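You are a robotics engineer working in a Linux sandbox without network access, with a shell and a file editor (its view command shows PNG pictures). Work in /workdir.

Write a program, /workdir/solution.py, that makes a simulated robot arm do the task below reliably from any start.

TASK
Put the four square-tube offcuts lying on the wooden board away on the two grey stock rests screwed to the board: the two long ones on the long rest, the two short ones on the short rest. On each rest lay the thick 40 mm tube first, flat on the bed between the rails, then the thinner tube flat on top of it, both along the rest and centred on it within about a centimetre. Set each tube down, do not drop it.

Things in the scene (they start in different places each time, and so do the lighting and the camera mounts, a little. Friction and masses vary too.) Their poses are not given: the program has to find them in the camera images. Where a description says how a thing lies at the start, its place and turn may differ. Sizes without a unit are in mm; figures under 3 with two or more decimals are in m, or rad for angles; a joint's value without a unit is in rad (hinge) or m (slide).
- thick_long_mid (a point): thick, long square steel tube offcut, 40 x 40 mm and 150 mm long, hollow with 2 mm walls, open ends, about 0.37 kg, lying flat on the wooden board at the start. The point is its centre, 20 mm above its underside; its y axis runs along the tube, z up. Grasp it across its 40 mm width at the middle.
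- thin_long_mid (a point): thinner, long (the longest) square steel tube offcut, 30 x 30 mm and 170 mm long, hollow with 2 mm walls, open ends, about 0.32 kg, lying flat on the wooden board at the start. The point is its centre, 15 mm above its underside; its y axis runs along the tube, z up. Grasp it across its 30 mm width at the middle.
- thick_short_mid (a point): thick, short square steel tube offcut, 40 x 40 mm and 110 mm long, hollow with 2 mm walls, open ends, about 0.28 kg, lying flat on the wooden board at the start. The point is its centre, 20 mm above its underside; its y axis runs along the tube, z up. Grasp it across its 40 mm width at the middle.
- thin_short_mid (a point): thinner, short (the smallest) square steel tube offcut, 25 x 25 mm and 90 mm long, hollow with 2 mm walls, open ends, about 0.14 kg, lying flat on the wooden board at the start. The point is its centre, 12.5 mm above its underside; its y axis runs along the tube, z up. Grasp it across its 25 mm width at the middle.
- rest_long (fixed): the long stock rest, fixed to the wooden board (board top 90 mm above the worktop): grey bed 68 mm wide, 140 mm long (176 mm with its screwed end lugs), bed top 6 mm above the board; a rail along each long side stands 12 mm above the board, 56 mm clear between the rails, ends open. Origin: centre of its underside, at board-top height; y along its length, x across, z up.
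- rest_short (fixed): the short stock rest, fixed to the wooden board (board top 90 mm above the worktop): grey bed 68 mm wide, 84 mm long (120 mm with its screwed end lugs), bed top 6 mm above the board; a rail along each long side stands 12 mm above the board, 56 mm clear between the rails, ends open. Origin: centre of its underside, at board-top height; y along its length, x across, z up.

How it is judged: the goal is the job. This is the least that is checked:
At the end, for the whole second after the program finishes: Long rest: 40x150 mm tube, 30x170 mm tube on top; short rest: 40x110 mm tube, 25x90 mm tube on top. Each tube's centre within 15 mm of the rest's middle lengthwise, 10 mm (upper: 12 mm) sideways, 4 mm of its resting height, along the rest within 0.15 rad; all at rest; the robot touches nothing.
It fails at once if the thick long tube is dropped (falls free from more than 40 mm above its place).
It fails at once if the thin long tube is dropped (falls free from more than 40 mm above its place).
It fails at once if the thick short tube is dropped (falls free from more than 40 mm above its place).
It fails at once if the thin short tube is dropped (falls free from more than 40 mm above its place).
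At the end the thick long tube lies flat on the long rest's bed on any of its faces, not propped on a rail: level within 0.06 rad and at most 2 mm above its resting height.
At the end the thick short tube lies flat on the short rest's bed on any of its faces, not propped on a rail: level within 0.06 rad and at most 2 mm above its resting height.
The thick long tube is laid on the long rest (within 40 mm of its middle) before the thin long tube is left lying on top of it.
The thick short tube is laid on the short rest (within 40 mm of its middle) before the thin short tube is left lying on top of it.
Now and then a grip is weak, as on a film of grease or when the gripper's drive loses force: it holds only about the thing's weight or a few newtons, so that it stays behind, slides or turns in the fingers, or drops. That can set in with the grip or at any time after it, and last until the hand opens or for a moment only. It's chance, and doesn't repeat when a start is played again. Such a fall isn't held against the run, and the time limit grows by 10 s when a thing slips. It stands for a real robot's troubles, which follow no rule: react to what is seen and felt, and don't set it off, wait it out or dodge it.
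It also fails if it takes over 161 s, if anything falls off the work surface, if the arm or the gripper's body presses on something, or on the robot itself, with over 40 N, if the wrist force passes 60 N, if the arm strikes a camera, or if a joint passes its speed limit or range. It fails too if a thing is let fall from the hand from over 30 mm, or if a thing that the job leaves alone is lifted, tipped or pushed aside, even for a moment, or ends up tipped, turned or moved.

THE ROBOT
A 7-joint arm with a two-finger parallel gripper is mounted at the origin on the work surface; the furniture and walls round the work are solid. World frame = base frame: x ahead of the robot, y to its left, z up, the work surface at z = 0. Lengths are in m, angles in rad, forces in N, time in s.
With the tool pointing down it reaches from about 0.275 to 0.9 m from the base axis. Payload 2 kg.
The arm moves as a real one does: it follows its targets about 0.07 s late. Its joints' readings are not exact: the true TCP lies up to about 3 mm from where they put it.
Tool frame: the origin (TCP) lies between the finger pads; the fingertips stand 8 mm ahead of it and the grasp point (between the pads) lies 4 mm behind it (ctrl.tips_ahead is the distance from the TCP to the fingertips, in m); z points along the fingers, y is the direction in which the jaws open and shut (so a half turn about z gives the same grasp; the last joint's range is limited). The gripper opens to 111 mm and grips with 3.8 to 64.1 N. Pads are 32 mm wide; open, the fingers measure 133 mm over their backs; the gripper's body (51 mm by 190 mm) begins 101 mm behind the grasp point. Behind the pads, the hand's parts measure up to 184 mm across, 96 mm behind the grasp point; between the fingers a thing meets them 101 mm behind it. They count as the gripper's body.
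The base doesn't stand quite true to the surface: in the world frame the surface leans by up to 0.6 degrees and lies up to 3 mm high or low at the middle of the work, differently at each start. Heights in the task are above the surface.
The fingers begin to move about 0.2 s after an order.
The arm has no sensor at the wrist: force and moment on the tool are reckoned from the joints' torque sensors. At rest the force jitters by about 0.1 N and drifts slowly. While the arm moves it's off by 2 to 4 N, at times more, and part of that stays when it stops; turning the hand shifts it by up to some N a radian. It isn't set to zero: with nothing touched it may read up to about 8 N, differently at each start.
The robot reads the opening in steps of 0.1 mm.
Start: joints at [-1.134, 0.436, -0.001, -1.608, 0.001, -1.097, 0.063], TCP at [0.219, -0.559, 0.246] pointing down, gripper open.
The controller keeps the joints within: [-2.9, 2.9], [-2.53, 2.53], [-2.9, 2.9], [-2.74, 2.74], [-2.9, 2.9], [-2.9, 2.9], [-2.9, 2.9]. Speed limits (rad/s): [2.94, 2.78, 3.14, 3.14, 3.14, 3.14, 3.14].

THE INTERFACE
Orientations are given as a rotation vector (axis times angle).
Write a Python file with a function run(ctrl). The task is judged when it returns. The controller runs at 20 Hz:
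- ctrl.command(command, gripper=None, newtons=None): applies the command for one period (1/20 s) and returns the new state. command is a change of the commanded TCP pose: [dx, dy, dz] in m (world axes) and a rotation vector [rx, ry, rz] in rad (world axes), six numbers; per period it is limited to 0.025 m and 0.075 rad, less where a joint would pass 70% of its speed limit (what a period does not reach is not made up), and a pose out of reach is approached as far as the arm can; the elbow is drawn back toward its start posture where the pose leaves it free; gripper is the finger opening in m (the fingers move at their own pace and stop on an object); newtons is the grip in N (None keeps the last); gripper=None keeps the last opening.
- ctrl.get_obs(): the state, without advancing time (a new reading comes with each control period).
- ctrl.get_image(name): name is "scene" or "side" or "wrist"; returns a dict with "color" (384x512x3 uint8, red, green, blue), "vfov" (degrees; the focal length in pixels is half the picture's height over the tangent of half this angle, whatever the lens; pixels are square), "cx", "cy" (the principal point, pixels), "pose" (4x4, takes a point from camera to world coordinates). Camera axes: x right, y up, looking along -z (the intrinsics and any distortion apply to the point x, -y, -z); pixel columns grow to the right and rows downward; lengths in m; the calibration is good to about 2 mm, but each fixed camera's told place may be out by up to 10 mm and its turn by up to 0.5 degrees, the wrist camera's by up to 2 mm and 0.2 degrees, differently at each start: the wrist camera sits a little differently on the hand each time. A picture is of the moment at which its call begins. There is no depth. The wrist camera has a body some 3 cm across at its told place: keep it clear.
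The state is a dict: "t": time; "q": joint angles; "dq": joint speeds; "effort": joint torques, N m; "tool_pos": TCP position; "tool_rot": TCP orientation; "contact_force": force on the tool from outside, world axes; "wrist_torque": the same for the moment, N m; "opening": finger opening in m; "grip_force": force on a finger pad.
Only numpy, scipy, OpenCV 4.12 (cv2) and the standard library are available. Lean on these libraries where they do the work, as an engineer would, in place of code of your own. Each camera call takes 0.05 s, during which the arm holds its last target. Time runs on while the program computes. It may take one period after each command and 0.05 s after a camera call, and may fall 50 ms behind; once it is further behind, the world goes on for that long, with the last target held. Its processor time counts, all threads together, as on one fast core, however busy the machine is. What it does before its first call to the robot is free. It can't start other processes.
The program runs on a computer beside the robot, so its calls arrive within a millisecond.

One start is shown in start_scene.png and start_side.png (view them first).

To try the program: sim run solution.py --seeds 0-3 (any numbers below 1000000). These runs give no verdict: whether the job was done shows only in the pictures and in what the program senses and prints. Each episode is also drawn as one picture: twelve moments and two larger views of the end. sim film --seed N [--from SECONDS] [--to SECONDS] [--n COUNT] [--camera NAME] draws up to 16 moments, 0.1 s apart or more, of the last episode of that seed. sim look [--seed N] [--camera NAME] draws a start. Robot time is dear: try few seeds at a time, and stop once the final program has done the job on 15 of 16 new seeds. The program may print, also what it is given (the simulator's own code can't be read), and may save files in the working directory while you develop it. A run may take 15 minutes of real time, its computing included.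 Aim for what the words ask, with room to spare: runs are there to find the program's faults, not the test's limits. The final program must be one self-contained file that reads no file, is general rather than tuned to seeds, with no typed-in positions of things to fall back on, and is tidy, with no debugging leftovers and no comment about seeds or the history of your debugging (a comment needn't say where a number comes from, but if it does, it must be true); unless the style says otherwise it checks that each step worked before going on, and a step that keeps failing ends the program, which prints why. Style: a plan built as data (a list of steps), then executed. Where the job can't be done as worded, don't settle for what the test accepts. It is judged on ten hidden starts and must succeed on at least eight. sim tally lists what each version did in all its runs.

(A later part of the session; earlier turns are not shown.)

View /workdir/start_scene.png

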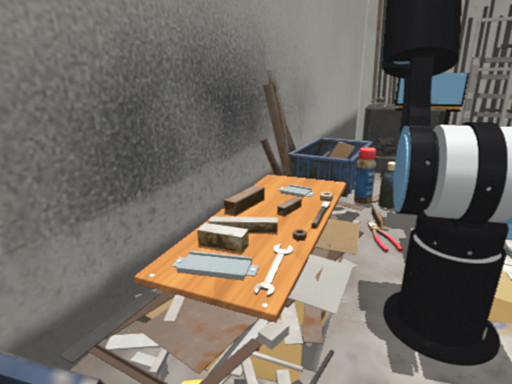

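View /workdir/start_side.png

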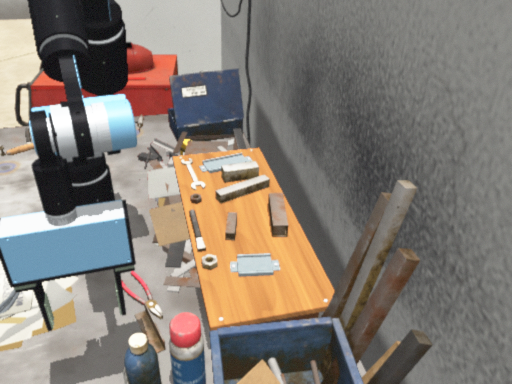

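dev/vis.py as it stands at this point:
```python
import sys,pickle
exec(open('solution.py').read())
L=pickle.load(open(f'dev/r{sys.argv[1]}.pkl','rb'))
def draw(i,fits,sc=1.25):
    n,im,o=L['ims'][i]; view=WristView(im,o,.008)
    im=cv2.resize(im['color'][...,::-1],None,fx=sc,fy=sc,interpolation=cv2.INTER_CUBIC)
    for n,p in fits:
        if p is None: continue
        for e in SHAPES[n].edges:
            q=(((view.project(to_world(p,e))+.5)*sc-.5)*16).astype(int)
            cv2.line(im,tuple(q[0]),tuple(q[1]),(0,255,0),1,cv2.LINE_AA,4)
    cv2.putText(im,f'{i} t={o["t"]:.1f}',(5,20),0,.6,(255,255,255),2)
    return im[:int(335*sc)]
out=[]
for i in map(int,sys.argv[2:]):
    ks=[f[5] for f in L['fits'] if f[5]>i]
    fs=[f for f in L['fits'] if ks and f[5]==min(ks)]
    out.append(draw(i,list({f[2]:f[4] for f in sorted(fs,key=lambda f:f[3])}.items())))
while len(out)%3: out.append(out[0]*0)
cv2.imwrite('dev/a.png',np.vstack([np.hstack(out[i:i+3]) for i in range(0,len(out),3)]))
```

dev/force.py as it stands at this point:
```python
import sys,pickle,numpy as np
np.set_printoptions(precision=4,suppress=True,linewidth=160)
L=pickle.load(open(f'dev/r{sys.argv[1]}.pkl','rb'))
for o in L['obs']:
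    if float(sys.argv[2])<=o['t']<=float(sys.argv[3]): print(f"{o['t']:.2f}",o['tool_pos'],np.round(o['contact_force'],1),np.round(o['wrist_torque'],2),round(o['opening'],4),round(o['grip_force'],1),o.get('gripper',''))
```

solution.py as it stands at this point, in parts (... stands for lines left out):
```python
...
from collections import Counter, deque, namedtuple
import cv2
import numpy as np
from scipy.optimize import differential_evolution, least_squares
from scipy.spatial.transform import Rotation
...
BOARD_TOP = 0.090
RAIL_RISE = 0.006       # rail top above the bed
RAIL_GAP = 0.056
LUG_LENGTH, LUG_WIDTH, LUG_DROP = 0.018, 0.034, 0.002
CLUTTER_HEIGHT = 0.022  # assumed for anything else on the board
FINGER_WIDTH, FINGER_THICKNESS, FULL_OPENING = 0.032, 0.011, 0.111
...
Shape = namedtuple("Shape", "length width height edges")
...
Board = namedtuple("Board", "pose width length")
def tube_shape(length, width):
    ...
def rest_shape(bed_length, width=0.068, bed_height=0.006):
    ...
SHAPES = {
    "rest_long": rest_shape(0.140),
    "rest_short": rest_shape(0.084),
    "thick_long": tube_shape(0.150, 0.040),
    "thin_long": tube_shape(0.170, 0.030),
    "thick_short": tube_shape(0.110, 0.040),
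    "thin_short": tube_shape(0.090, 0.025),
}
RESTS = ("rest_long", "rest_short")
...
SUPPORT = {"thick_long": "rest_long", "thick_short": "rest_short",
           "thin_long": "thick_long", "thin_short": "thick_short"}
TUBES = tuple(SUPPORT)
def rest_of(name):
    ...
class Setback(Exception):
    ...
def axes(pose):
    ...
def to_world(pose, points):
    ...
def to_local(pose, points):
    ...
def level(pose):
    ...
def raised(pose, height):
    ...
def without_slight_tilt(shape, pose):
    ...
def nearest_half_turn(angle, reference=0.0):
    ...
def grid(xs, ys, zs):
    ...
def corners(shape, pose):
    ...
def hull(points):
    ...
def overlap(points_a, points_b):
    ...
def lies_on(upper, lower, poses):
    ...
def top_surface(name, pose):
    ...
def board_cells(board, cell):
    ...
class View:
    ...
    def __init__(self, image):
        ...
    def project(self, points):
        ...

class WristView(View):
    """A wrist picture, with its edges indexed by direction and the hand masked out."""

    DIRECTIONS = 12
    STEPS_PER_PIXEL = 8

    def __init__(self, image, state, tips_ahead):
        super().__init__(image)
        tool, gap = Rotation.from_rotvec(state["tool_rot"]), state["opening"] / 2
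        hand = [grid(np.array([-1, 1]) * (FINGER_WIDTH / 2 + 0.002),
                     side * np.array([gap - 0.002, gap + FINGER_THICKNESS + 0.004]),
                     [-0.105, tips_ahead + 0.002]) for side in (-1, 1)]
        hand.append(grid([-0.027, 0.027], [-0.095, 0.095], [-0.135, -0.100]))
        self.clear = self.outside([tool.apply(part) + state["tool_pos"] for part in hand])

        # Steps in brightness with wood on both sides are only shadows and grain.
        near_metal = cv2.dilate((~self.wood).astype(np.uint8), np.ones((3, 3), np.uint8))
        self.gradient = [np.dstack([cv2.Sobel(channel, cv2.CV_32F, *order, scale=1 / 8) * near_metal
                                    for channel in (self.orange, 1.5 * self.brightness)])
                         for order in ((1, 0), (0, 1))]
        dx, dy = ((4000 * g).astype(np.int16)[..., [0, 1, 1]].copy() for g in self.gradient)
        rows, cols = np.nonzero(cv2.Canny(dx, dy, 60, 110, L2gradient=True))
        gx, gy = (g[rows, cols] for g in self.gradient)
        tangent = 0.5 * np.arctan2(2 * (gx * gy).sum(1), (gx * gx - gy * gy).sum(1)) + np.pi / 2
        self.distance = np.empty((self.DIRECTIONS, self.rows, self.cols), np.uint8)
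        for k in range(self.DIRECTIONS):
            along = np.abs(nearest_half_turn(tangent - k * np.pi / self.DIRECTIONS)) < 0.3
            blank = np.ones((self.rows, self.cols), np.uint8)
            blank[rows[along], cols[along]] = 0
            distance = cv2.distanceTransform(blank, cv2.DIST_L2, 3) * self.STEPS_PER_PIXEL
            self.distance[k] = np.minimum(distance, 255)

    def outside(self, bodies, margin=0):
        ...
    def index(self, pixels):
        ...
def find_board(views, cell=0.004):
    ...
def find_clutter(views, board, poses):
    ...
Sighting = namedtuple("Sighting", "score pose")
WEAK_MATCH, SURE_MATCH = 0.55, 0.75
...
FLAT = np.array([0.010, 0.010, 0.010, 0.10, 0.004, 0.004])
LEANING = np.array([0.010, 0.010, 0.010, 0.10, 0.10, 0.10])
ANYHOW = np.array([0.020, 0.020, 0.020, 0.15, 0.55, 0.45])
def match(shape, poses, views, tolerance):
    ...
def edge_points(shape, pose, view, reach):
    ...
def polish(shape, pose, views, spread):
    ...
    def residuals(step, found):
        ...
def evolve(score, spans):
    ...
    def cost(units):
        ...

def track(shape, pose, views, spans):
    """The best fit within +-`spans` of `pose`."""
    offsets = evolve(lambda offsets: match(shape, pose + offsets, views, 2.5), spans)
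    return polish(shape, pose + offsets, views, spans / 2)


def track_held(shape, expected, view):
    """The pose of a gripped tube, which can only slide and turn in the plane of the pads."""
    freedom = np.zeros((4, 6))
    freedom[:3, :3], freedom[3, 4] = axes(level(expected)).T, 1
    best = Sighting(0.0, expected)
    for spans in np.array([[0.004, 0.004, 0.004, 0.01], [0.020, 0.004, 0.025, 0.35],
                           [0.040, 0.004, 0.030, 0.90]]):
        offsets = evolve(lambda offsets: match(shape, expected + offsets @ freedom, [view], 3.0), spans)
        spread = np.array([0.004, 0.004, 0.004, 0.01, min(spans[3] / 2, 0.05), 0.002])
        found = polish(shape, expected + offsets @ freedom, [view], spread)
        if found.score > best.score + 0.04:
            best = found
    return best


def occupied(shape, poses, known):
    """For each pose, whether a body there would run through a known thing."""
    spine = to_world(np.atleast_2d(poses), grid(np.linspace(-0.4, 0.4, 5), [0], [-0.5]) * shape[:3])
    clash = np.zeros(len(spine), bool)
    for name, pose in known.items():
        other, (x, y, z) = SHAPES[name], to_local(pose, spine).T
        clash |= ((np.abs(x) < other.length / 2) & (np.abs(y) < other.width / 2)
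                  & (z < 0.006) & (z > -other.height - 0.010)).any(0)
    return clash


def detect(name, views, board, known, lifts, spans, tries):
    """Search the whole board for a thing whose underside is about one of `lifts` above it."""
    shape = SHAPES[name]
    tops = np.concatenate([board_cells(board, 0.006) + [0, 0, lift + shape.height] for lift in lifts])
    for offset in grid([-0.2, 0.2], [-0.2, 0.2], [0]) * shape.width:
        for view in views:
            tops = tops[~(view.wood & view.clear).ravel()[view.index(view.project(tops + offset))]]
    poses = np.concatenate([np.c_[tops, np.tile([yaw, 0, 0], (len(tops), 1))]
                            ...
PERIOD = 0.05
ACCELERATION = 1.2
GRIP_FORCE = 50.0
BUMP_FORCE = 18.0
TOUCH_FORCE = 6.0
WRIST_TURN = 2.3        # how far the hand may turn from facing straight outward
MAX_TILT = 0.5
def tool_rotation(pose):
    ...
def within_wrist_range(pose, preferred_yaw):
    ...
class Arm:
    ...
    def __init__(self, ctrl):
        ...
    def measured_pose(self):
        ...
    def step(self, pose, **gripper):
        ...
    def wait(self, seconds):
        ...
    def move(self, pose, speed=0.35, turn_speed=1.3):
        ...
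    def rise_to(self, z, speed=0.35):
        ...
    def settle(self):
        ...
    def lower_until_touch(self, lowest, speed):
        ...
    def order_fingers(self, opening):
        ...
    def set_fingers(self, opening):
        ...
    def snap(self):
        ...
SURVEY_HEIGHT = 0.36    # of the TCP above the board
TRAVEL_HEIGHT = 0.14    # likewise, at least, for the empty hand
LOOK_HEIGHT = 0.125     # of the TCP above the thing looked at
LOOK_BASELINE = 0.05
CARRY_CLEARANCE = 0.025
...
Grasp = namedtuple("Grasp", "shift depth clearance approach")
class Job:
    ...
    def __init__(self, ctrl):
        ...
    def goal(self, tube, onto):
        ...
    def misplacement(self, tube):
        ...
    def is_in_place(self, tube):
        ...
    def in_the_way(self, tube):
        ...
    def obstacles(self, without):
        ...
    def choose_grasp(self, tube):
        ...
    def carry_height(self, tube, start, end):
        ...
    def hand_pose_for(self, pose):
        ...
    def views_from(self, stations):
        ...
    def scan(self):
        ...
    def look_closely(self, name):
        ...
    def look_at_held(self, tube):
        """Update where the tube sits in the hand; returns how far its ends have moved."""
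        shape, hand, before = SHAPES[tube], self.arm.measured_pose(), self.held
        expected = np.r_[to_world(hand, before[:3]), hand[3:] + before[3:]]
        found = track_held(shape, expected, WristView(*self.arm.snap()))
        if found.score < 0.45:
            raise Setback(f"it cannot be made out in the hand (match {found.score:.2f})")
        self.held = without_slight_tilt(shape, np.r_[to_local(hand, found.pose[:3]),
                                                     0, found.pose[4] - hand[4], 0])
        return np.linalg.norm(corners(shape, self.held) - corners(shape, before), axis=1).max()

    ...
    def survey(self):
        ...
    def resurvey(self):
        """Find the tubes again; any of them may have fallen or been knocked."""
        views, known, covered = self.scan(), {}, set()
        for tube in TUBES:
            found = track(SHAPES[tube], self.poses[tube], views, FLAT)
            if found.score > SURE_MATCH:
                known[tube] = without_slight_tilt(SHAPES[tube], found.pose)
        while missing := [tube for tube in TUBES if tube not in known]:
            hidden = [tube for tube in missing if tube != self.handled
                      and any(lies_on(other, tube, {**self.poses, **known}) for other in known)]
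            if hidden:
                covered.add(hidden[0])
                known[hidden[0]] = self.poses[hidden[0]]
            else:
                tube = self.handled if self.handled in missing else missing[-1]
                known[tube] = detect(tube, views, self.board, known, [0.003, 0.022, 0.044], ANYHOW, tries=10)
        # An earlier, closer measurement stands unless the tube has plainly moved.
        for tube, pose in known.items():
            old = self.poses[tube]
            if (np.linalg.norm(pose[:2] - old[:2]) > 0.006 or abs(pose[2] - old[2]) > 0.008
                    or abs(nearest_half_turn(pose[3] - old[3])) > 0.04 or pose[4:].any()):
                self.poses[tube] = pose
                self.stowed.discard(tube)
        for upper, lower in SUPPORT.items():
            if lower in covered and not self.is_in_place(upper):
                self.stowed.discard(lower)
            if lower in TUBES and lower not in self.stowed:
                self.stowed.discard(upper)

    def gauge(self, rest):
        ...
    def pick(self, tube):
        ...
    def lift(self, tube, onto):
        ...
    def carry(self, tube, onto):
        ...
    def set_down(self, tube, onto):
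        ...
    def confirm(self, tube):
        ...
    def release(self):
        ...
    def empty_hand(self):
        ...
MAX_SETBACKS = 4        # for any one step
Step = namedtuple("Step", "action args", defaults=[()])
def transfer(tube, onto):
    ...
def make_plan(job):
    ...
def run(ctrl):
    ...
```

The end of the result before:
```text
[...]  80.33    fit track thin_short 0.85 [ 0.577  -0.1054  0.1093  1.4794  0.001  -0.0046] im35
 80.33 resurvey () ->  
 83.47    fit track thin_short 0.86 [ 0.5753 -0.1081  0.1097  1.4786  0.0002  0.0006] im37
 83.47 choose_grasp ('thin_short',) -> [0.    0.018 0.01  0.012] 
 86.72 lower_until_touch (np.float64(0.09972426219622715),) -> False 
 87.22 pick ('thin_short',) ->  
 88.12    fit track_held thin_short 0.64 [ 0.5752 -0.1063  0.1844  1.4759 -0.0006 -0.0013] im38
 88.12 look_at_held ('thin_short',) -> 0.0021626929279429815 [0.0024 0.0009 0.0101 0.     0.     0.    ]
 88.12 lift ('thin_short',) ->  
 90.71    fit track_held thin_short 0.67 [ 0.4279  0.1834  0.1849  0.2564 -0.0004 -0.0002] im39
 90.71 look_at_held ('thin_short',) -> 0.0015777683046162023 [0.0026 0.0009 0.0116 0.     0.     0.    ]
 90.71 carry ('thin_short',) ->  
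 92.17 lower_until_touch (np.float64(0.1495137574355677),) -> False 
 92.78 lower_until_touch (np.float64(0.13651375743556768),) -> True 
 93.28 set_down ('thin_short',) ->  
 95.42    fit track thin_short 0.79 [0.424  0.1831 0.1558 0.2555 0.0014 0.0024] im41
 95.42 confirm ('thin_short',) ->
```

```bash
cd /workdir; python3 dev/vis.py 0 18 19 21; mv dev/a.png dev/a0.png;  python3 dev/vis.py 2 30 31 33; mv dev/a.png dev/a1.png; python3 dev/vis.py 3 24 25 30; mv dev/a.png dev/a2.png; python3 dev/vis.py 3 37 38 40; python3 -c "
import cv2,numpy as np
cv2.imwrite('dev/a.png',np.vstack([cv2.imread(f'dev/{n}.png') for n in ('a0','a1','a2','a')]))"; python3 dev/force.py 3 68.4 70.2; python3 dev/force.py 0 39 42.3 | awk 'NR%3==0'
```

View /workdir/dev/a.png

```text
68.44 [ 0.5764 -0.109   0.1033] [-1.8 -0.1  0.3] [0.01 0.04 0.1 ] 0.045 0.0 
68.49 [ 0.5764 -0.109   0.102 ] [-1.7 -0.1  0.2] [0.01 0.05 0.09] 0.045 0.0 
68.54 [ 0.5764 -0.109   0.1008] [-1.6 -0.4  0.2] [0.01 0.02 0.07] 0.045 0.0 0.0
68.59 [ 0.5761 -0.1089  0.1001] [-1.6 -0.4 -0. ] [0.02 0.03 0.06] 0.045 0.0 
68.64 [ 0.576  -0.1089  0.0999] [-1.5 -0.5 -0.1] [0.   0.04 0.05] 0.045 0.0 
68.69 [ 0.5759 -0.1089  0.0999] [-1.4 -0.7  0. ] [-0.01  0.03  0.04] 0.045 0.0 
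68.74 [ 0.5758 -0.1089  0.0999] [-1.4 -0.7 -0. ] [-0.01  0.04  0.04] 0.0387 0.0 
68.79 [ 0.5758 -0.1089  0.1   ] [ 2.4 -1.6 -1.5] [-0.1  -0.43  0.05] 0.0271 0.1 
68.84 [ 0.5758 -0.1089  0.1   ] [-1.  -0.9 -1.7] [-0.05 -0.03  0.06] 0.0248 50.0 
68.89 [ 0.5758 -0.1089  0.1001] [-1.9 -0.8 -1.8] [-0.03  0.09  0.04] 0.0248 50.0 
68.94 [ 0.5758 -0.1088  0.1002] [-1.9 -0.7 -1.9] [-0.03  0.08  0.05] 0.0248 50.0 
68.99 [ 0.576  -0.1089  0.1003] [-1.7 -0.5 -1.9] [-0.03  0.07  0.07] 0.0248 50.0 
69.04 [ 0.5762 -0.1089  0.1005] [-1.8 -0.5 -2.1] [-0.04  0.07  0.07] 0.0248 50.0 
69.09 [ 0.5762 -0.1089  0.1007] [-1.5 -0.4 -2.2] [-0.04  0.06  0.08] 0.0248 50.0 
69.14 [ 0.5758 -0.1089  0.1015] [-1.5 -0.6 -2.9] [-0.04  0.06  0.05] 0.0248 50.0 
69.19 [ 0.5753 -0.1088  0.1037] [-1.3 -0.9 -3.5] [-0.07  0.1   0.01] 0.0248 50.0 
69.24 [ 0.5751 -0.1087  0.1077] [-1.4 -1.  -3.4] [-0.09  0.1   0.  ] 0.0248 50.0 
69.29 [ 0.5753 -0.1088  0.1133] [-1.7 -1.7 -3.9] [-0.14  0.14 -0.01] 0.0248 50.0 
69.34 [ 0.5757 -0.1089  0.1202] [-1.4 -1.8 -3.1] [-0.12  0.1  -0.02] 0.0248 50.0 
69.39 [ 0.5762 -0.109   0.1278] [-1.1 -1.1 -2.7] [-0.09  0.09 -0.  ] 0.0248 50.0 
69.44 [ 0.5766 -0.109   0.1357] [-1.5 -1.3 -3.3] [-0.14  0.13  0.  ] 0.0248 50.0 
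69.49 [ 0.5769 -0.1091  0.1435] [-1.6 -1.7 -3.1] [-0.14  0.14  0.01] 0.0248 50.0 
69.54 [ 0.577  -0.1091  0.1509] [-2.1 -1.9 -3.6] [-0.19  0.2   0.01] 0.0248 50.0 
69.59 [ 0.5771 -0.1091  0.1575] [-2.2 -1.5 -3.9] [-0.21  0.22  0.02] 0.0248 50.0 
69.64 [ 0.5771 -0.1091  0.1633] [-2.5 -1.7 -3.9] [-0.2   0.24  0.06] 0.0248 50.0 
69.69 [ 0.5771 -0.1091  0.1679] [-2.6 -1.4 -3.1] [-0.16  0.21  0.06] 0.0248 50.0 
69.74 [ 0.5771 -0.1091  0.1714] [-2.4 -1.1 -2.8] [-0.14  0.18  0.08] 0.0248 50.0 
69.79 [ 0.5771 -0.1091  0.1735] [-2.4 -0.8 -2.5] [-0.12  0.19  0.1 ] 0.0248 50.0 
69.84 [ 0.577  -0.1091  0.1743] [-2.2 -0.8 -2.7] [-0.13  0.17  0.1 ] 0.0248 50.0 
69.89 [ 0.5768 -0.109   0.1743] [-2.5 -0.7 -3.3] [-0.13  0.19  0.1 ] 0.0248 50.0 
70.13 [ 0.5765 -0.109   0.1733] [-2.4 -1.  -3. ] [-0.11  0.15  0.08] 0.0248 50.0 
70.18 [ 0.5765 -0.109   0.1733] [-2.2 -1.  -2.9] [-0.1   0.14  0.08] 0.0248 50.0 
39.32 [ 0.5639 -0.1723  0.1685] [-2.6 -0.6 -2. ] [ 0.01 -0.31 -0.07] 0.0398 50.0 
39.47 [ 0.5612 -0.1683  0.1671] [-2.7 -1.3 -2.1] [ 0.   -0.28 -0.07] 0.0398 50.0 
39.62 [ 0.5566 -0.1575  0.1678] [-1.2 -1.3 -2. ] [ 0.02 -0.15 -0.04] 0.0398 50.0 
39.77 [ 0.5498 -0.1409  0.1687] [-1.4 -2.6 -1.7] [ 0.14 -0.17 -0.06] 0.0398 50.0 
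39.92 [ 0.5404 -0.1197  0.1688] [-2.4 -2.2 -2.5] [ 0.13 -0.22 -0.08] 0.0398 50.0 
40.07 [ 0.5291 -0.0942  0.1689] [-1.2 -1.6 -1.9] [ 0.07 -0.13 -0.04] 0.0398 50.0 
40.22 [ 0.5162 -0.0651  0.1691] [-1.6 -1.2 -1.7] [ 0.04 -0.16 -0.05] 0.0398 50.0 
40.37 [ 0.5022 -0.0335  0.1693] [-1.5 -0.4 -2.3] [ 0.01 -0.14 -0.04] 0.0398 50.0 
40.52 [ 0.4875 -0.0003  0.1694] [-2.1 -0.6 -1.8] [ 0.02 -0.19 -0.05] 0.0398 50.0 
40.67 [0.4725 0.0335 0.1696] [-1.2 -0.6 -2.3] [ 0.06 -0.09 -0.03] 0.0398 50.0 
40.82 [0.4579 0.0665 0.1697] [-2.4 -0.6 -2.5] [ 0.08 -0.2  -0.06] 0.0398 50.0 
40.97 [0.444  0.0979 0.1698] [-1.3 -0.4 -2.2] [ 0.06 -0.1  -0.03] 0.0398 50.0 
41.12 [0.4312 0.1266 0.1699] [-0.1 -1.  -1.8] [ 0.12  0.03 -0.  ] 0.0398 50.0 
41.27 [0.4201 0.1516 0.1699] [-1.1 -0.5 -2.9] [ 0.12 -0.07 -0.03] 0.0398 50.0 
41.42 [0.411  0.1719 0.1699] [-0.6  0.2 -2.9] [ 0.06 -0.02 -0.01] 0.0398 50.0 
41.57 [0.4042 0.1869 0.1699] [-0.7 -0.5 -1.6] [ 0.09 -0.03 -0.01] 0.0398 50.0 
41.72 [0.3999 0.1958 0.17  ] [-0.6 -0.7 -1.9] [ 0.1  -0.02 -0.01] 0.0398 50.0 
41.87 [0.3986 0.1988 0.1699] [-0.7 -0.3 -1.8] [ 0.05 -0.02 -0.01] 0.0398 50.0 
42.02 [0.3991 0.1987 0.17  ] [-0.6 -0.4 -1.5] [-0.01 -0.05 -0.01] 0.0398 50.0 
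42.17 [0.3994 0.1986 0.17  ] [-0.7 -0.1 -1.4] [-0.03 -0.06 -0.03] 0.0398 50.0
```

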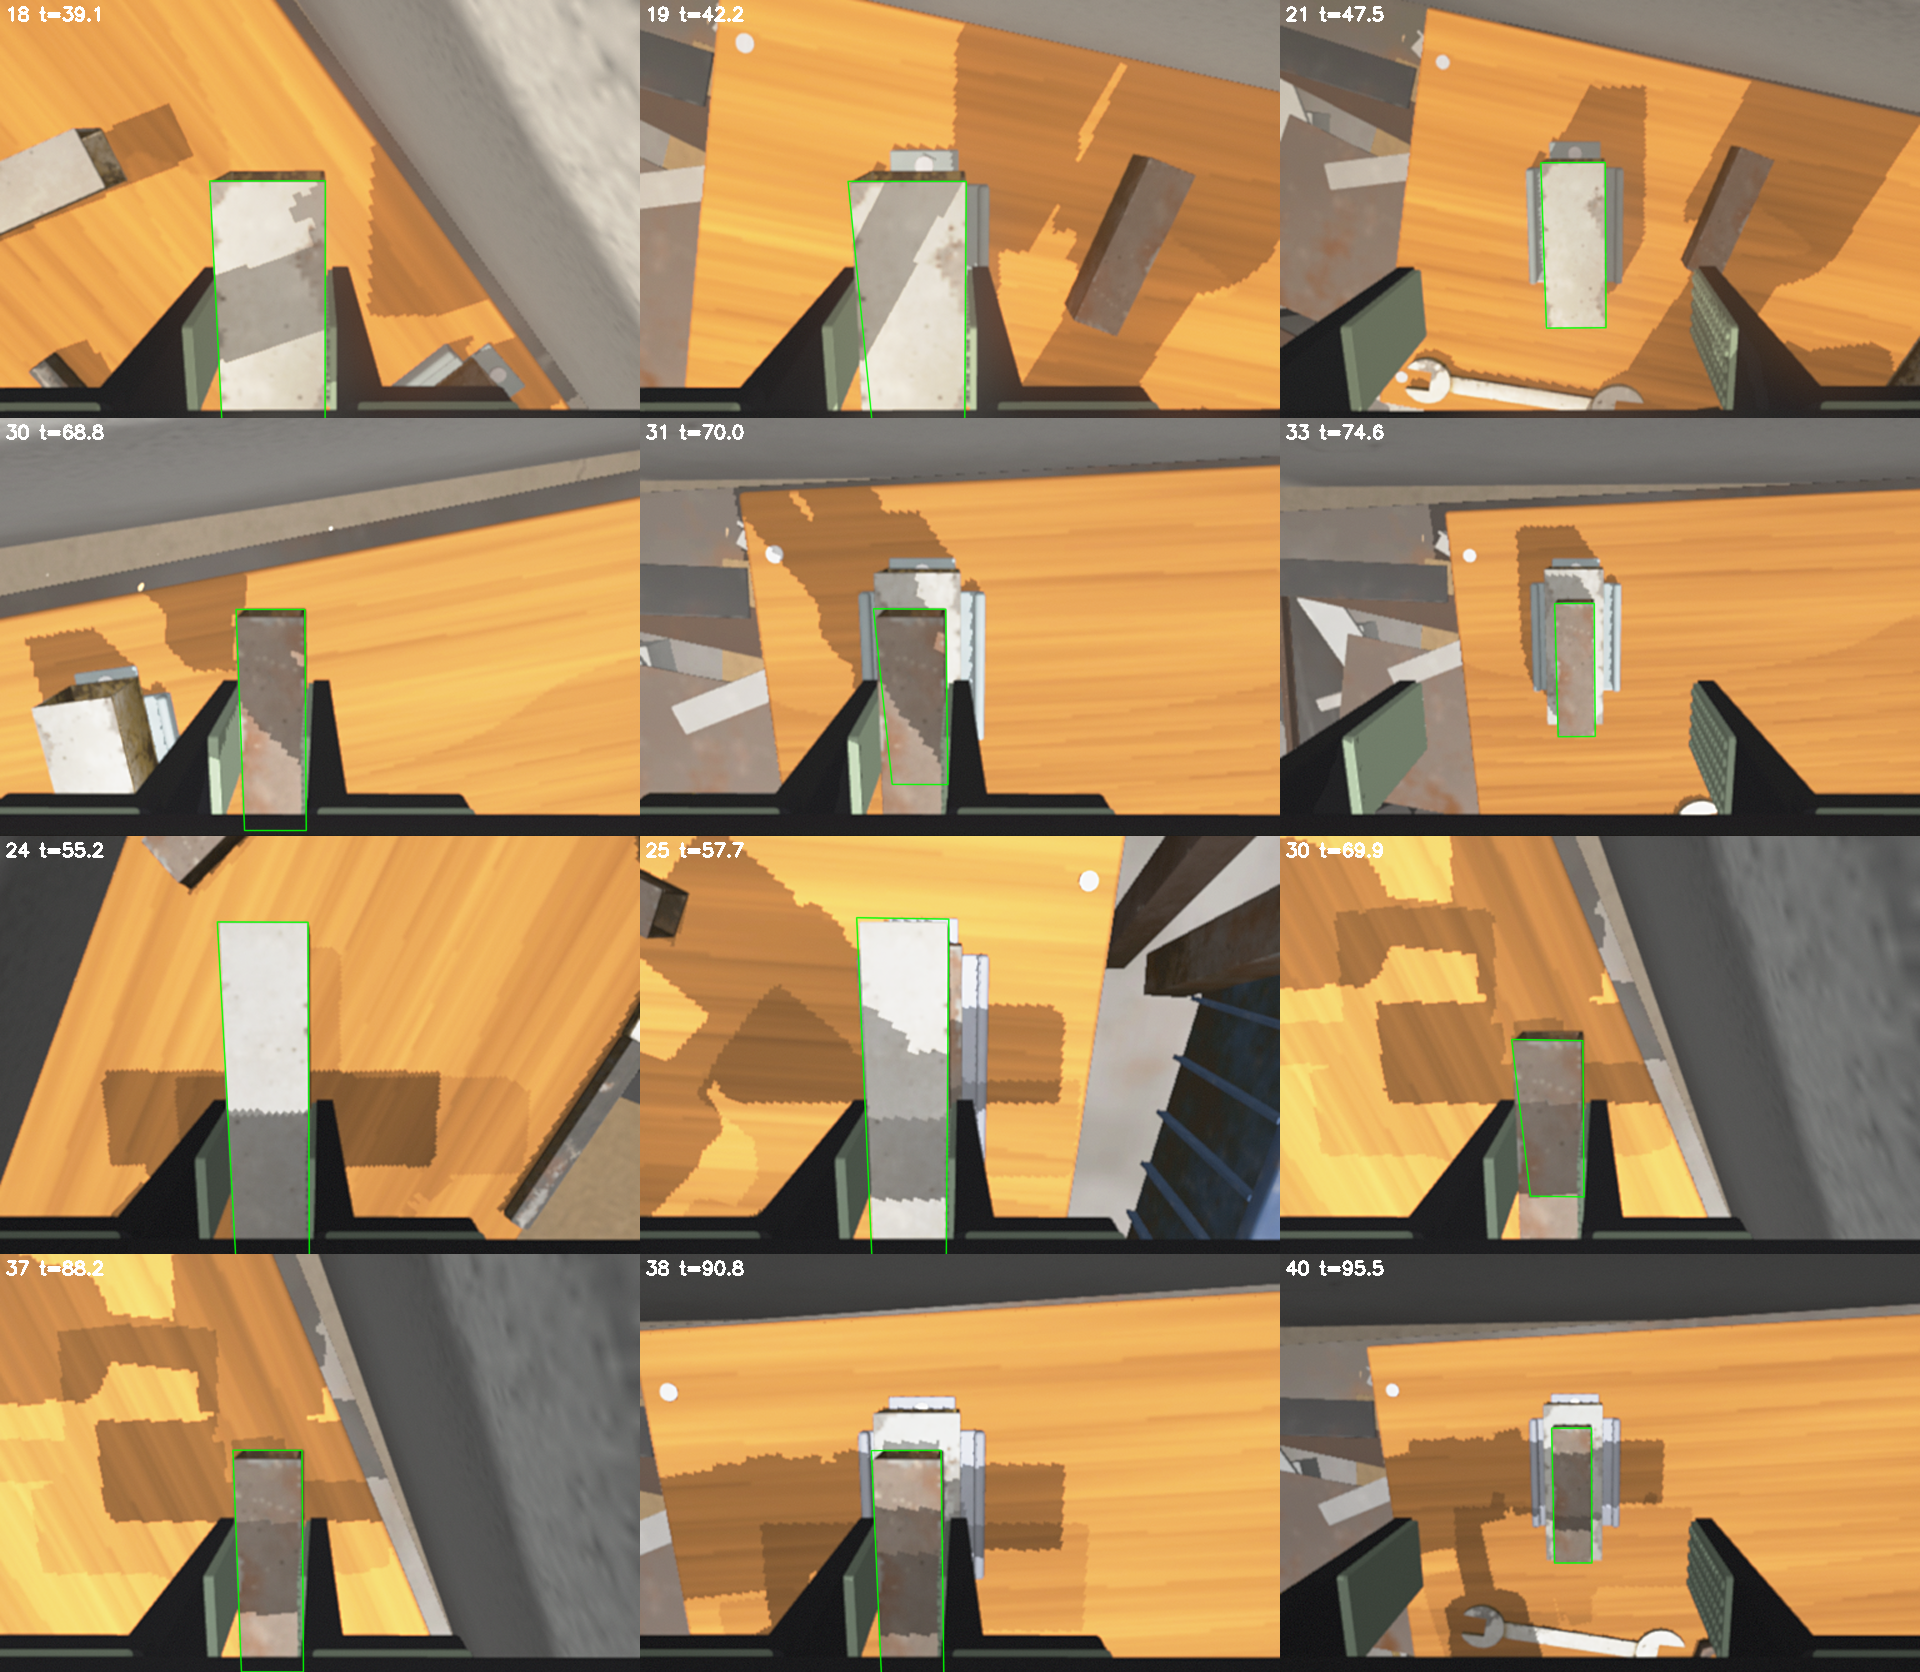

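```bash
cd /workdir; python3 - <<'E'
s=open('solution.py').read()
def rep(a,b):
    global s
    assert s.count(a)==1,a
    s=s.replace(a,b)
rep('''    def __init__(self, image, state, tips_ahead):
        super().__init__(image)
        tool, gap = Rotation.from_rotvec(state["tool_rot"]), state["opening"] / 2
        hand = [grid(np.array([-1, 1]) * (FINGER_WIDTH / 2 + 0.002),
                     side * np.array([gap - 0.002, gap + FINGER_THICKNESS + 0.004]),
                     [-0.105, tips_ahead + 0.002]) for side in (-1, 1)]
        hand.append(grid([-0.027, 0.027], [-0.095, 0.095], [-0.135, -0.100]))
''','''    def __init__(self, image, state, tips_ahead, mask_fingers=True):
        super().__init__(image)
        tool, gap = Rotation.from_rotvec(state["tool_rot"]), state["opening"] / 2
        hand = [grid([-0.026, 0.026], [-0.095, 0.095], [-0.135, -0.104])]
        if mask_fingers:
            hand += [grid(np.array([-1, 1]) * (FINGER_WIDTH / 2 + 0.002),
                          side * np.array([gap - 0.002, gap + FINGER_THICKNESS + 0.004]),
                          [-0.105, tips_ahead + 0.002]) for side in (-1, 1)]
''')
a=s.index("def track_held");b=s.index("def occupied")
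s=s[:a]+'''def track_held(shape, expected, view):
    """The pose of a gripped tube, which can only slide and turn in the plane of the pads.

    Only its front shows, and the side nearer the camera only as far as the finger.
    A shift is believed when it fits the picture clearly better than no shift.
    """
    x, y = shape.length / 2, shape.width / 2
    near = FINGER_WIDTH / 2 + 0.002
    left, right = (near, -0.015) if to_local(expected, view.position)[1] > 0 else (-0.015, near)
    front = shape._replace(edges=np.array([[[right, -y, 0], [x, -y, 0]], [[x, -y, 0], [x, y, 0]],
                                           [[x, y, 0], [left, y, 0]]]))
    freedom = np.zeros((5, 6))      # along, across, up, yaw, pitch
    freedom[:3, :3], freedom[3:, 3:5] = axes(level(expected)).T, np.eye(2)

    def search(start, spans):
        pose = start + evolve(lambda offsets: match(front, start + offsets @ freedom, [view], 2.5),
                              np.array(spans)) @ freedom
        return Sighting(match(front, pose, [view], 1.5)[0], pose)

    unmoved = search(expected, [0.0015, 0.004, 0.002, 0.006, 0.02])
    if unmoved.score > SURE_MATCH:
        return unmoved
    moved = [search(raised(unmoved.pose, -0.008) + [0, 0, 0, 0, pitch, 0], [0.025, 0.0005, 0.020, 0.002, 0.25])
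             for pitch in (0, -0.3, 0.3, -0.7, 0.7)]
    best = max(moved, key=lambda found: found.score)
    return best if best.score > unmoved.score + 0.1 else unmoved


'''+s[b:]
rep("WristView(*self.arm.snap()))","WristView(*self.arm.snap(), mask_fingers=False))")
a=s.index("        views, known, covered = self.scan()");b=s.index("    def gauge")
s=s[:a]+'''        views = self.scan()
        known = {tube: self.poses[tube] for tube in TUBES
                 if is_still_at(SHAPES[tube], self.poses[tube], views)}
        while missing := [tube for tube in TUBES if tube not in known]:
            covers = [(tube, other) for tube in missing for other in known
                      if tube != self.handled and lies_on(other, tube, self.poses)]
            if covers:
                # A covered tube is taken to be unmoved, but stays stowed only under its own partner.
                tube, other = covers[0]
                if SUPPORT[other] != tube or not self.is_in_place(other):
                    self.stowed.discard(tube)
            else:
                tube = self.handled if self.handled in missing else missing[-1]
                self.poses[tube] = detect(tube, views, self.board, known, [0.003, 0.022, 0.044],
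                                          ANYHOW, tries=10)
                self.stowed.discard(tube)
            known[tube] = self.poses[tube]
        self.stowed = {tube for tube in self.stowed if SUPPORT[tube] in (*RESTS, *self.stowed)}

'''+s[b:]
rep('''def track_held''','''def is_still_at(shape, pose, views):
    found = track(shape, pose, views, FLAT / 2)
    return (found.score > SURE_MATCH and np.linalg.norm(found.pose[:2] - pose[:2]) < 0.005
            and abs(found.pose[2] - pose[2]) < 0.008 and abs(found.pose[3] - pose[3]) < 0.04)


def track_held''')
open('solution.py','w').write(s)
E
cat > dev/t3.py <<'E'
import pickle,glob,time
exec(open('solution.py').read())
np.set_printoptions(precision=3,suppress=True,linewidth=170)
rng=np.random.default_rng(0)
errs=[]
for fn in sorted(glob.glob('dev/r[0-3].pkl')):
    L=pickle.load(open(fn,'rb'))
    picks=[e for e in L['ev'] if e[1]=='pick' and e[2]=='out']
    for f in L['fits']:
        if f[1]!='track_held': continue
        held=[p for p in picks if p[0]<f[0]][-1][6]
        _,im,o=L['ims'][f[5]-1]
        v=WristView(im,o,.008,False)
        hand=np.r_[o['tool_pos'],(Rotation.from_rotvec(o['tool_rot'])*Rotation.from_euler('x',np.pi)).as_euler('ZYX')]
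        def go(h):
            r=track_held(SHAPES[f[2]],np.r_[to_world(hand,h[:3]),hand[3:]+h[3:]],v)
            return r.score,np.r_[1000*(to_local(hand,r.pose[:3])-held[:3]),r.pose[4]-hand[4]]
        t=time.time();sc,e=go(held);t=time.time()-t
        line=f'{fn} {f[2]:12s}{sc:.2f} {e} {t:.2f}'
        for d in ([0,0,.008,0,0,0],[.012,0,.005,0,0,0],[0,0,.004,0,.2,0],[.005,0,.015,0,-.5,0]):
            sc,e=go(held+d); line+=f' | {sc:.2f} {e[0]:5.1f} {e[2]:5.1f} {e[3]:5.2f}'
        print(line)
E
OMP_NUM_THREADS=1 python3 dev/t3.py
```

```text
dev/r0.pkl thick_long  0.80 [ 0.184 -0.501 -0.86   0.003] 0.03 | 0.75   2.0 -17.2  0.18 | 0.79   1.6 -21.3  0.14 | 0.81   0.3  -1.7  0.02 | 0.73   0.9  -9.1 -0.12
dev/r0.pkl thick_long  0.78 [-0.089 -0.492 -1.569  0.005] 0.02 | 0.63  -0.0   9.3 -0.02 | 0.77   0.3  -1.0 -0.03 | 0.78  -0.1  -1.6  0.01 | 0.74  -0.0  13.8 -0.04
dev/r0.pkl thick_short 0.77 [-1.099 -0.484  0.357 -0.003] 0.02 | 0.78  -0.9  -0.3 -0.09 | 0.83  -1.4  -1.7 -0.06 | 0.82  -1.4  -1.7 -0.06 | 0.83  -1.6  -2.2 -0.05
dev/r0.pkl thick_short 0.78 [-1.493 -0.473  0.254 -0.008] 0.03 | 0.71  -0.4   9.9 -0.01 | 0.78  -1.0  -6.2 -0.14 | 0.79  -1.0  -6.0 -0.13 | 0.74   1.6   7.1 -0.21
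dev/r0.pkl thin_long   0.80 [-0.71  -0.701 -0.015  0.001] 0.02 | 0.72  -0.9   6.4 -0.00 | 0.80  -0.8  -1.9 -0.05 | 0.80  -0.8  -0.8 -0.03 | 0.80  -0.7  -0.3 -0.04
dev/r0.pkl thin_long   0.77 [-0.893 -0.53  -0.125  0.001] 0.02 | 0.68  -1.2   6.2  0.00 | 0.78  -0.8  -1.5 -0.05 | 0.78  -1.2  -0.6 -0.03 | 0.65  -2.1  16.0 -0.09
dev/r0.pkl thin_short  0.82 [ 0.308 -0.434  0.456  0.003] 0.01 | 0.76   1.0   7.7 -0.01 | 0.82   0.6   0.5 -0.01 | 0.77   0.0   3.9  0.20 | 0.63 -14.8   8.7 -1.30
dev/r0.pkl thin_short  0.79 [ 0.301 -0.529  0.433  0.002] 0.02 | 0.80   1.1   7.0  0.01 | 0.78  12.6   4.6  0.01 | 0.74   0.2   4.0  0.20 | 0.69  18.9  17.4 -0.73
dev/r1.pkl thick_long  0.80 [-0.121 -1.921  1.014  0.006] 0.02 | 0.71  -0.5   6.2  0.01 | 0.80  -0.1   1.2  0.01 | 0.80  -0.1   1.8  0.02 | 0.76  -0.1  -1.3 -0.03
dev/r1.pkl thick_long  0.81 [-0.537 -1.795 -0.505  0.   ] 0.02 | 0.80  -0.5   0.9 -0.00 | 0.80  -0.7   0.4  0.00 | 0.81  -0.6  -0.1  0.01 | 0.68  -0.5  10.6 -0.02
dev/r1.pkl thick_short 0.82 [ 0.656 -1.73   0.345 -0.005] 0.02 | 0.73   1.2   6.0  0.00 | 0.82   0.9   0.7 -0.03 | 0.82   0.8   0.9 -0.02 | 0.82   0.6   0.1 -0.03
dev/r1.pkl thick_short 0.82 [ 0.375 -1.97  -0.354  0.002] 0.03 | 0.65   1.4   9.0  0.00 | 0.82   0.5  -0.4 -0.00 | 0.83   0.2  -0.4  0.03 | 0.71   1.6  11.4 -0.01
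dev/r1.pkl thin_long   0.79 [ 0.414 -1.703 -0.827 -0.008] 0.02 | 0.71   0.1   6.2  0.01 | 0.79   0.5  -1.8 -0.05 | 0.79   0.5  -1.4 -0.01 | 0.79   0.3  -0.2 -0.02
dev/r1.pkl thin_long   0.80 [ 0.882 -1.867 -1.509  0.   ] 0.02 | 0.70   0.6   6.2  0.00 | 0.79   1.0  -2.3 -0.01 | 0.80   0.9  -3.0 -0.02 | 0.69  -0.1  12.5 -0.07
dev/r1.pkl thin_short  0.82 [-0.45  -1.727  0.016 -0.008] 0.02 | 0.77   0.3   6.5  0.00 | 0.83  -0.1   0.5 -0.05 | 0.76  -0.3   3.9  0.20 | 0.64   2.1   9.8 -0.13
dev/r1.pkl thin_short  0.80 [-0.727 -1.72  -0.184  0.004] 0.02 | 0.76   0.3   6.8  0.00 | 0.79   0.2   3.8 -0.04 | 0.74  -0.2   4.1  0.20 | 0.79   0.5   4.1 -0.08
dev/r2.pkl thick_long  0.80 [ 0.018  0.044 -0.761  0.005] 0.02 | 0.65  -0.1   6.1  0.00 | 0.78  -0.1   2.0  0.04 | 0.73   1.3   4.1  0.18 | 0.80   0.1  -0.1  0.04
dev/r2.pkl thick_long  0.77 [ 0.163 -0.172 -0.234  0.   ] 0.02 | 0.72  -0.4   9.9 -0.00 | 0.77   0.1   0.2 -0.00 | 0.67   1.3   4.3  0.18 | 0.76  -0.6  14.4  0.01
dev/r2.pkl thick_short 0.82 [-0.676 -0.126 -1.311 -0.011] 0.03 | 0.76  -0.0   0.5 -0.07 | 0.82  -0.4  -0.4 -0.04 | 0.82  -0.7  -1.2 -0.02 | 0.59  -0.2   8.8  0.07
dev/r2.pkl thick_short 0.82 [-0.755  0.034 -1.52  -0.016] 0.03 | 0.76   0.1   8.7 -0.00 | 0.81  -0.8  -1.1 -0.05 | 0.72  -0.7   3.6  0.18 | 0.72   0.4  14.1  0.03
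dev/r2.pkl thin_long   0.79 [-0.692 -0.237 -0.532  0.006] 0.02 | 0.78  -0.9   0.7 -0.01 | 0.79  -0.8   0.8  0.03 | 0.80  -0.7  -0.1  0.03 | 0.76  -1.0   2.6  0.02
dev/r2.pkl thin_long   0.76 [-0.58  -0.511 -0.028 -0.002] 0.02 | 0.75  -1.3   6.7  0.01 | 0.78  -1.1   2.0 -0.01 | 0.65   1.4   4.3  0.19 | 0.64  -2.0  19.6 -0.01
dev/r2.pkl thin_short  0.81 [ 0.762 -0.124  1.403  0.006] 0.02 | 0.80   1.5   6.3  0.01 | 0.81   4.4   4.3  0.02 | 0.78   0.7   3.7  0.20 | 0.79   4.9   8.9  0.07
dev/r2.pkl thin_short  0.80 [ 0.712 -0.145  1.824  0.01 ] 0.01 | 0.81   1.4   6.4  0.00 | 0.81   1.2   3.8 -0.01 | 0.74   0.6   4.1  0.20 | 0.73   7.7  10.4 -0.37
dev/r3.pkl thick_long  0.80 [0.437 1.135 0.464 0.001] 0.02 | 0.70   0.6   6.1  0.01 | 0.78   0.5   2.6  0.01 | 0.80   0.5   1.2  0.04 | 0.80   0.4   1.6  0.02
dev/r3.pkl thick_long  0.80 [ 0.294  1.098  0.042 -0.003] 0.03 | 0.77   0.3   2.6 -0.01 | 0.78   0.7   2.6  0.06 | 0.80   0.3  -0.1  0.00 | 0.73   0.3  16.4 -0.05
dev/r3.pkl thick_short 0.80 [-0.738  0.77   1.03  -0.003] 0.02 | 0.75  -0.3   6.1  0.01 | 0.81  -0.3   0.7 -0.08 | 0.82  -0.5  -0.5 -0.06 | 0.80  -0.7  -1.3 -0.04
dev/r3.pkl thick_short 0.83 [-0.991  1.07  -1.434 -0.012] 0.05 | 0.71  -0.3   6.0  0.00 | 0.81  -0.8  -0.9 -0.06 | 0.82  -1.0  -1.2 -0.03 | 0.71   1.2  18.4 -0.02
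dev/r3.pkl thin_long   0.81 [0.259 0.67  0.51  0.003] 0.03 | 0.74  -0.1   6.3  0.01 | 0.81   0.4   1.2 -0.01 | 0.81   0.3   1.0  0.01 | 0.77   0.1   1.9 -0.04
dev/r3.pkl thin_long   0.76 [ 0.632  0.894 -1.493 -0.001] 0.03 | 0.74   0.4   7.2  0.00 | 0.75   0.7   0.6 -0.03 | 0.76   1.0  -2.7 -0.03 | 0.66  -0.7  21.8 -0.01
dev/r3.pkl thin_short  0.81 [-0.74   0.993  0.748  0.001] 0.02 | 0.82   0.1   6.6 -0.00 | 0.82   0.4   3.3 -0.10 | 0.75  -0.3   4.2  0.20 | 0.78   0.6   9.6  0.00
dev/r3.pkl thin_short  0.81 [-0.783  1.074  0.447 -0.001] 0.03 | 0.80  -0.0   6.5  0.01 | 0.82  -0.4   2.8 -0.03 | 0.75  -0.7   4.1  0.20 | 0.78   1.1   9.1 -0.07
dev/r3.pkl thin_short  0.81 [-1.203  1.11   0.31  -0.002] 0.02 | 0.82  -0.1   8.8  0.00 | 0.80   3.0  -0.3 -0.32 | 0.75  -1.2   4.7  0.20 | 0.80   3.6   3.7 -0.31
```

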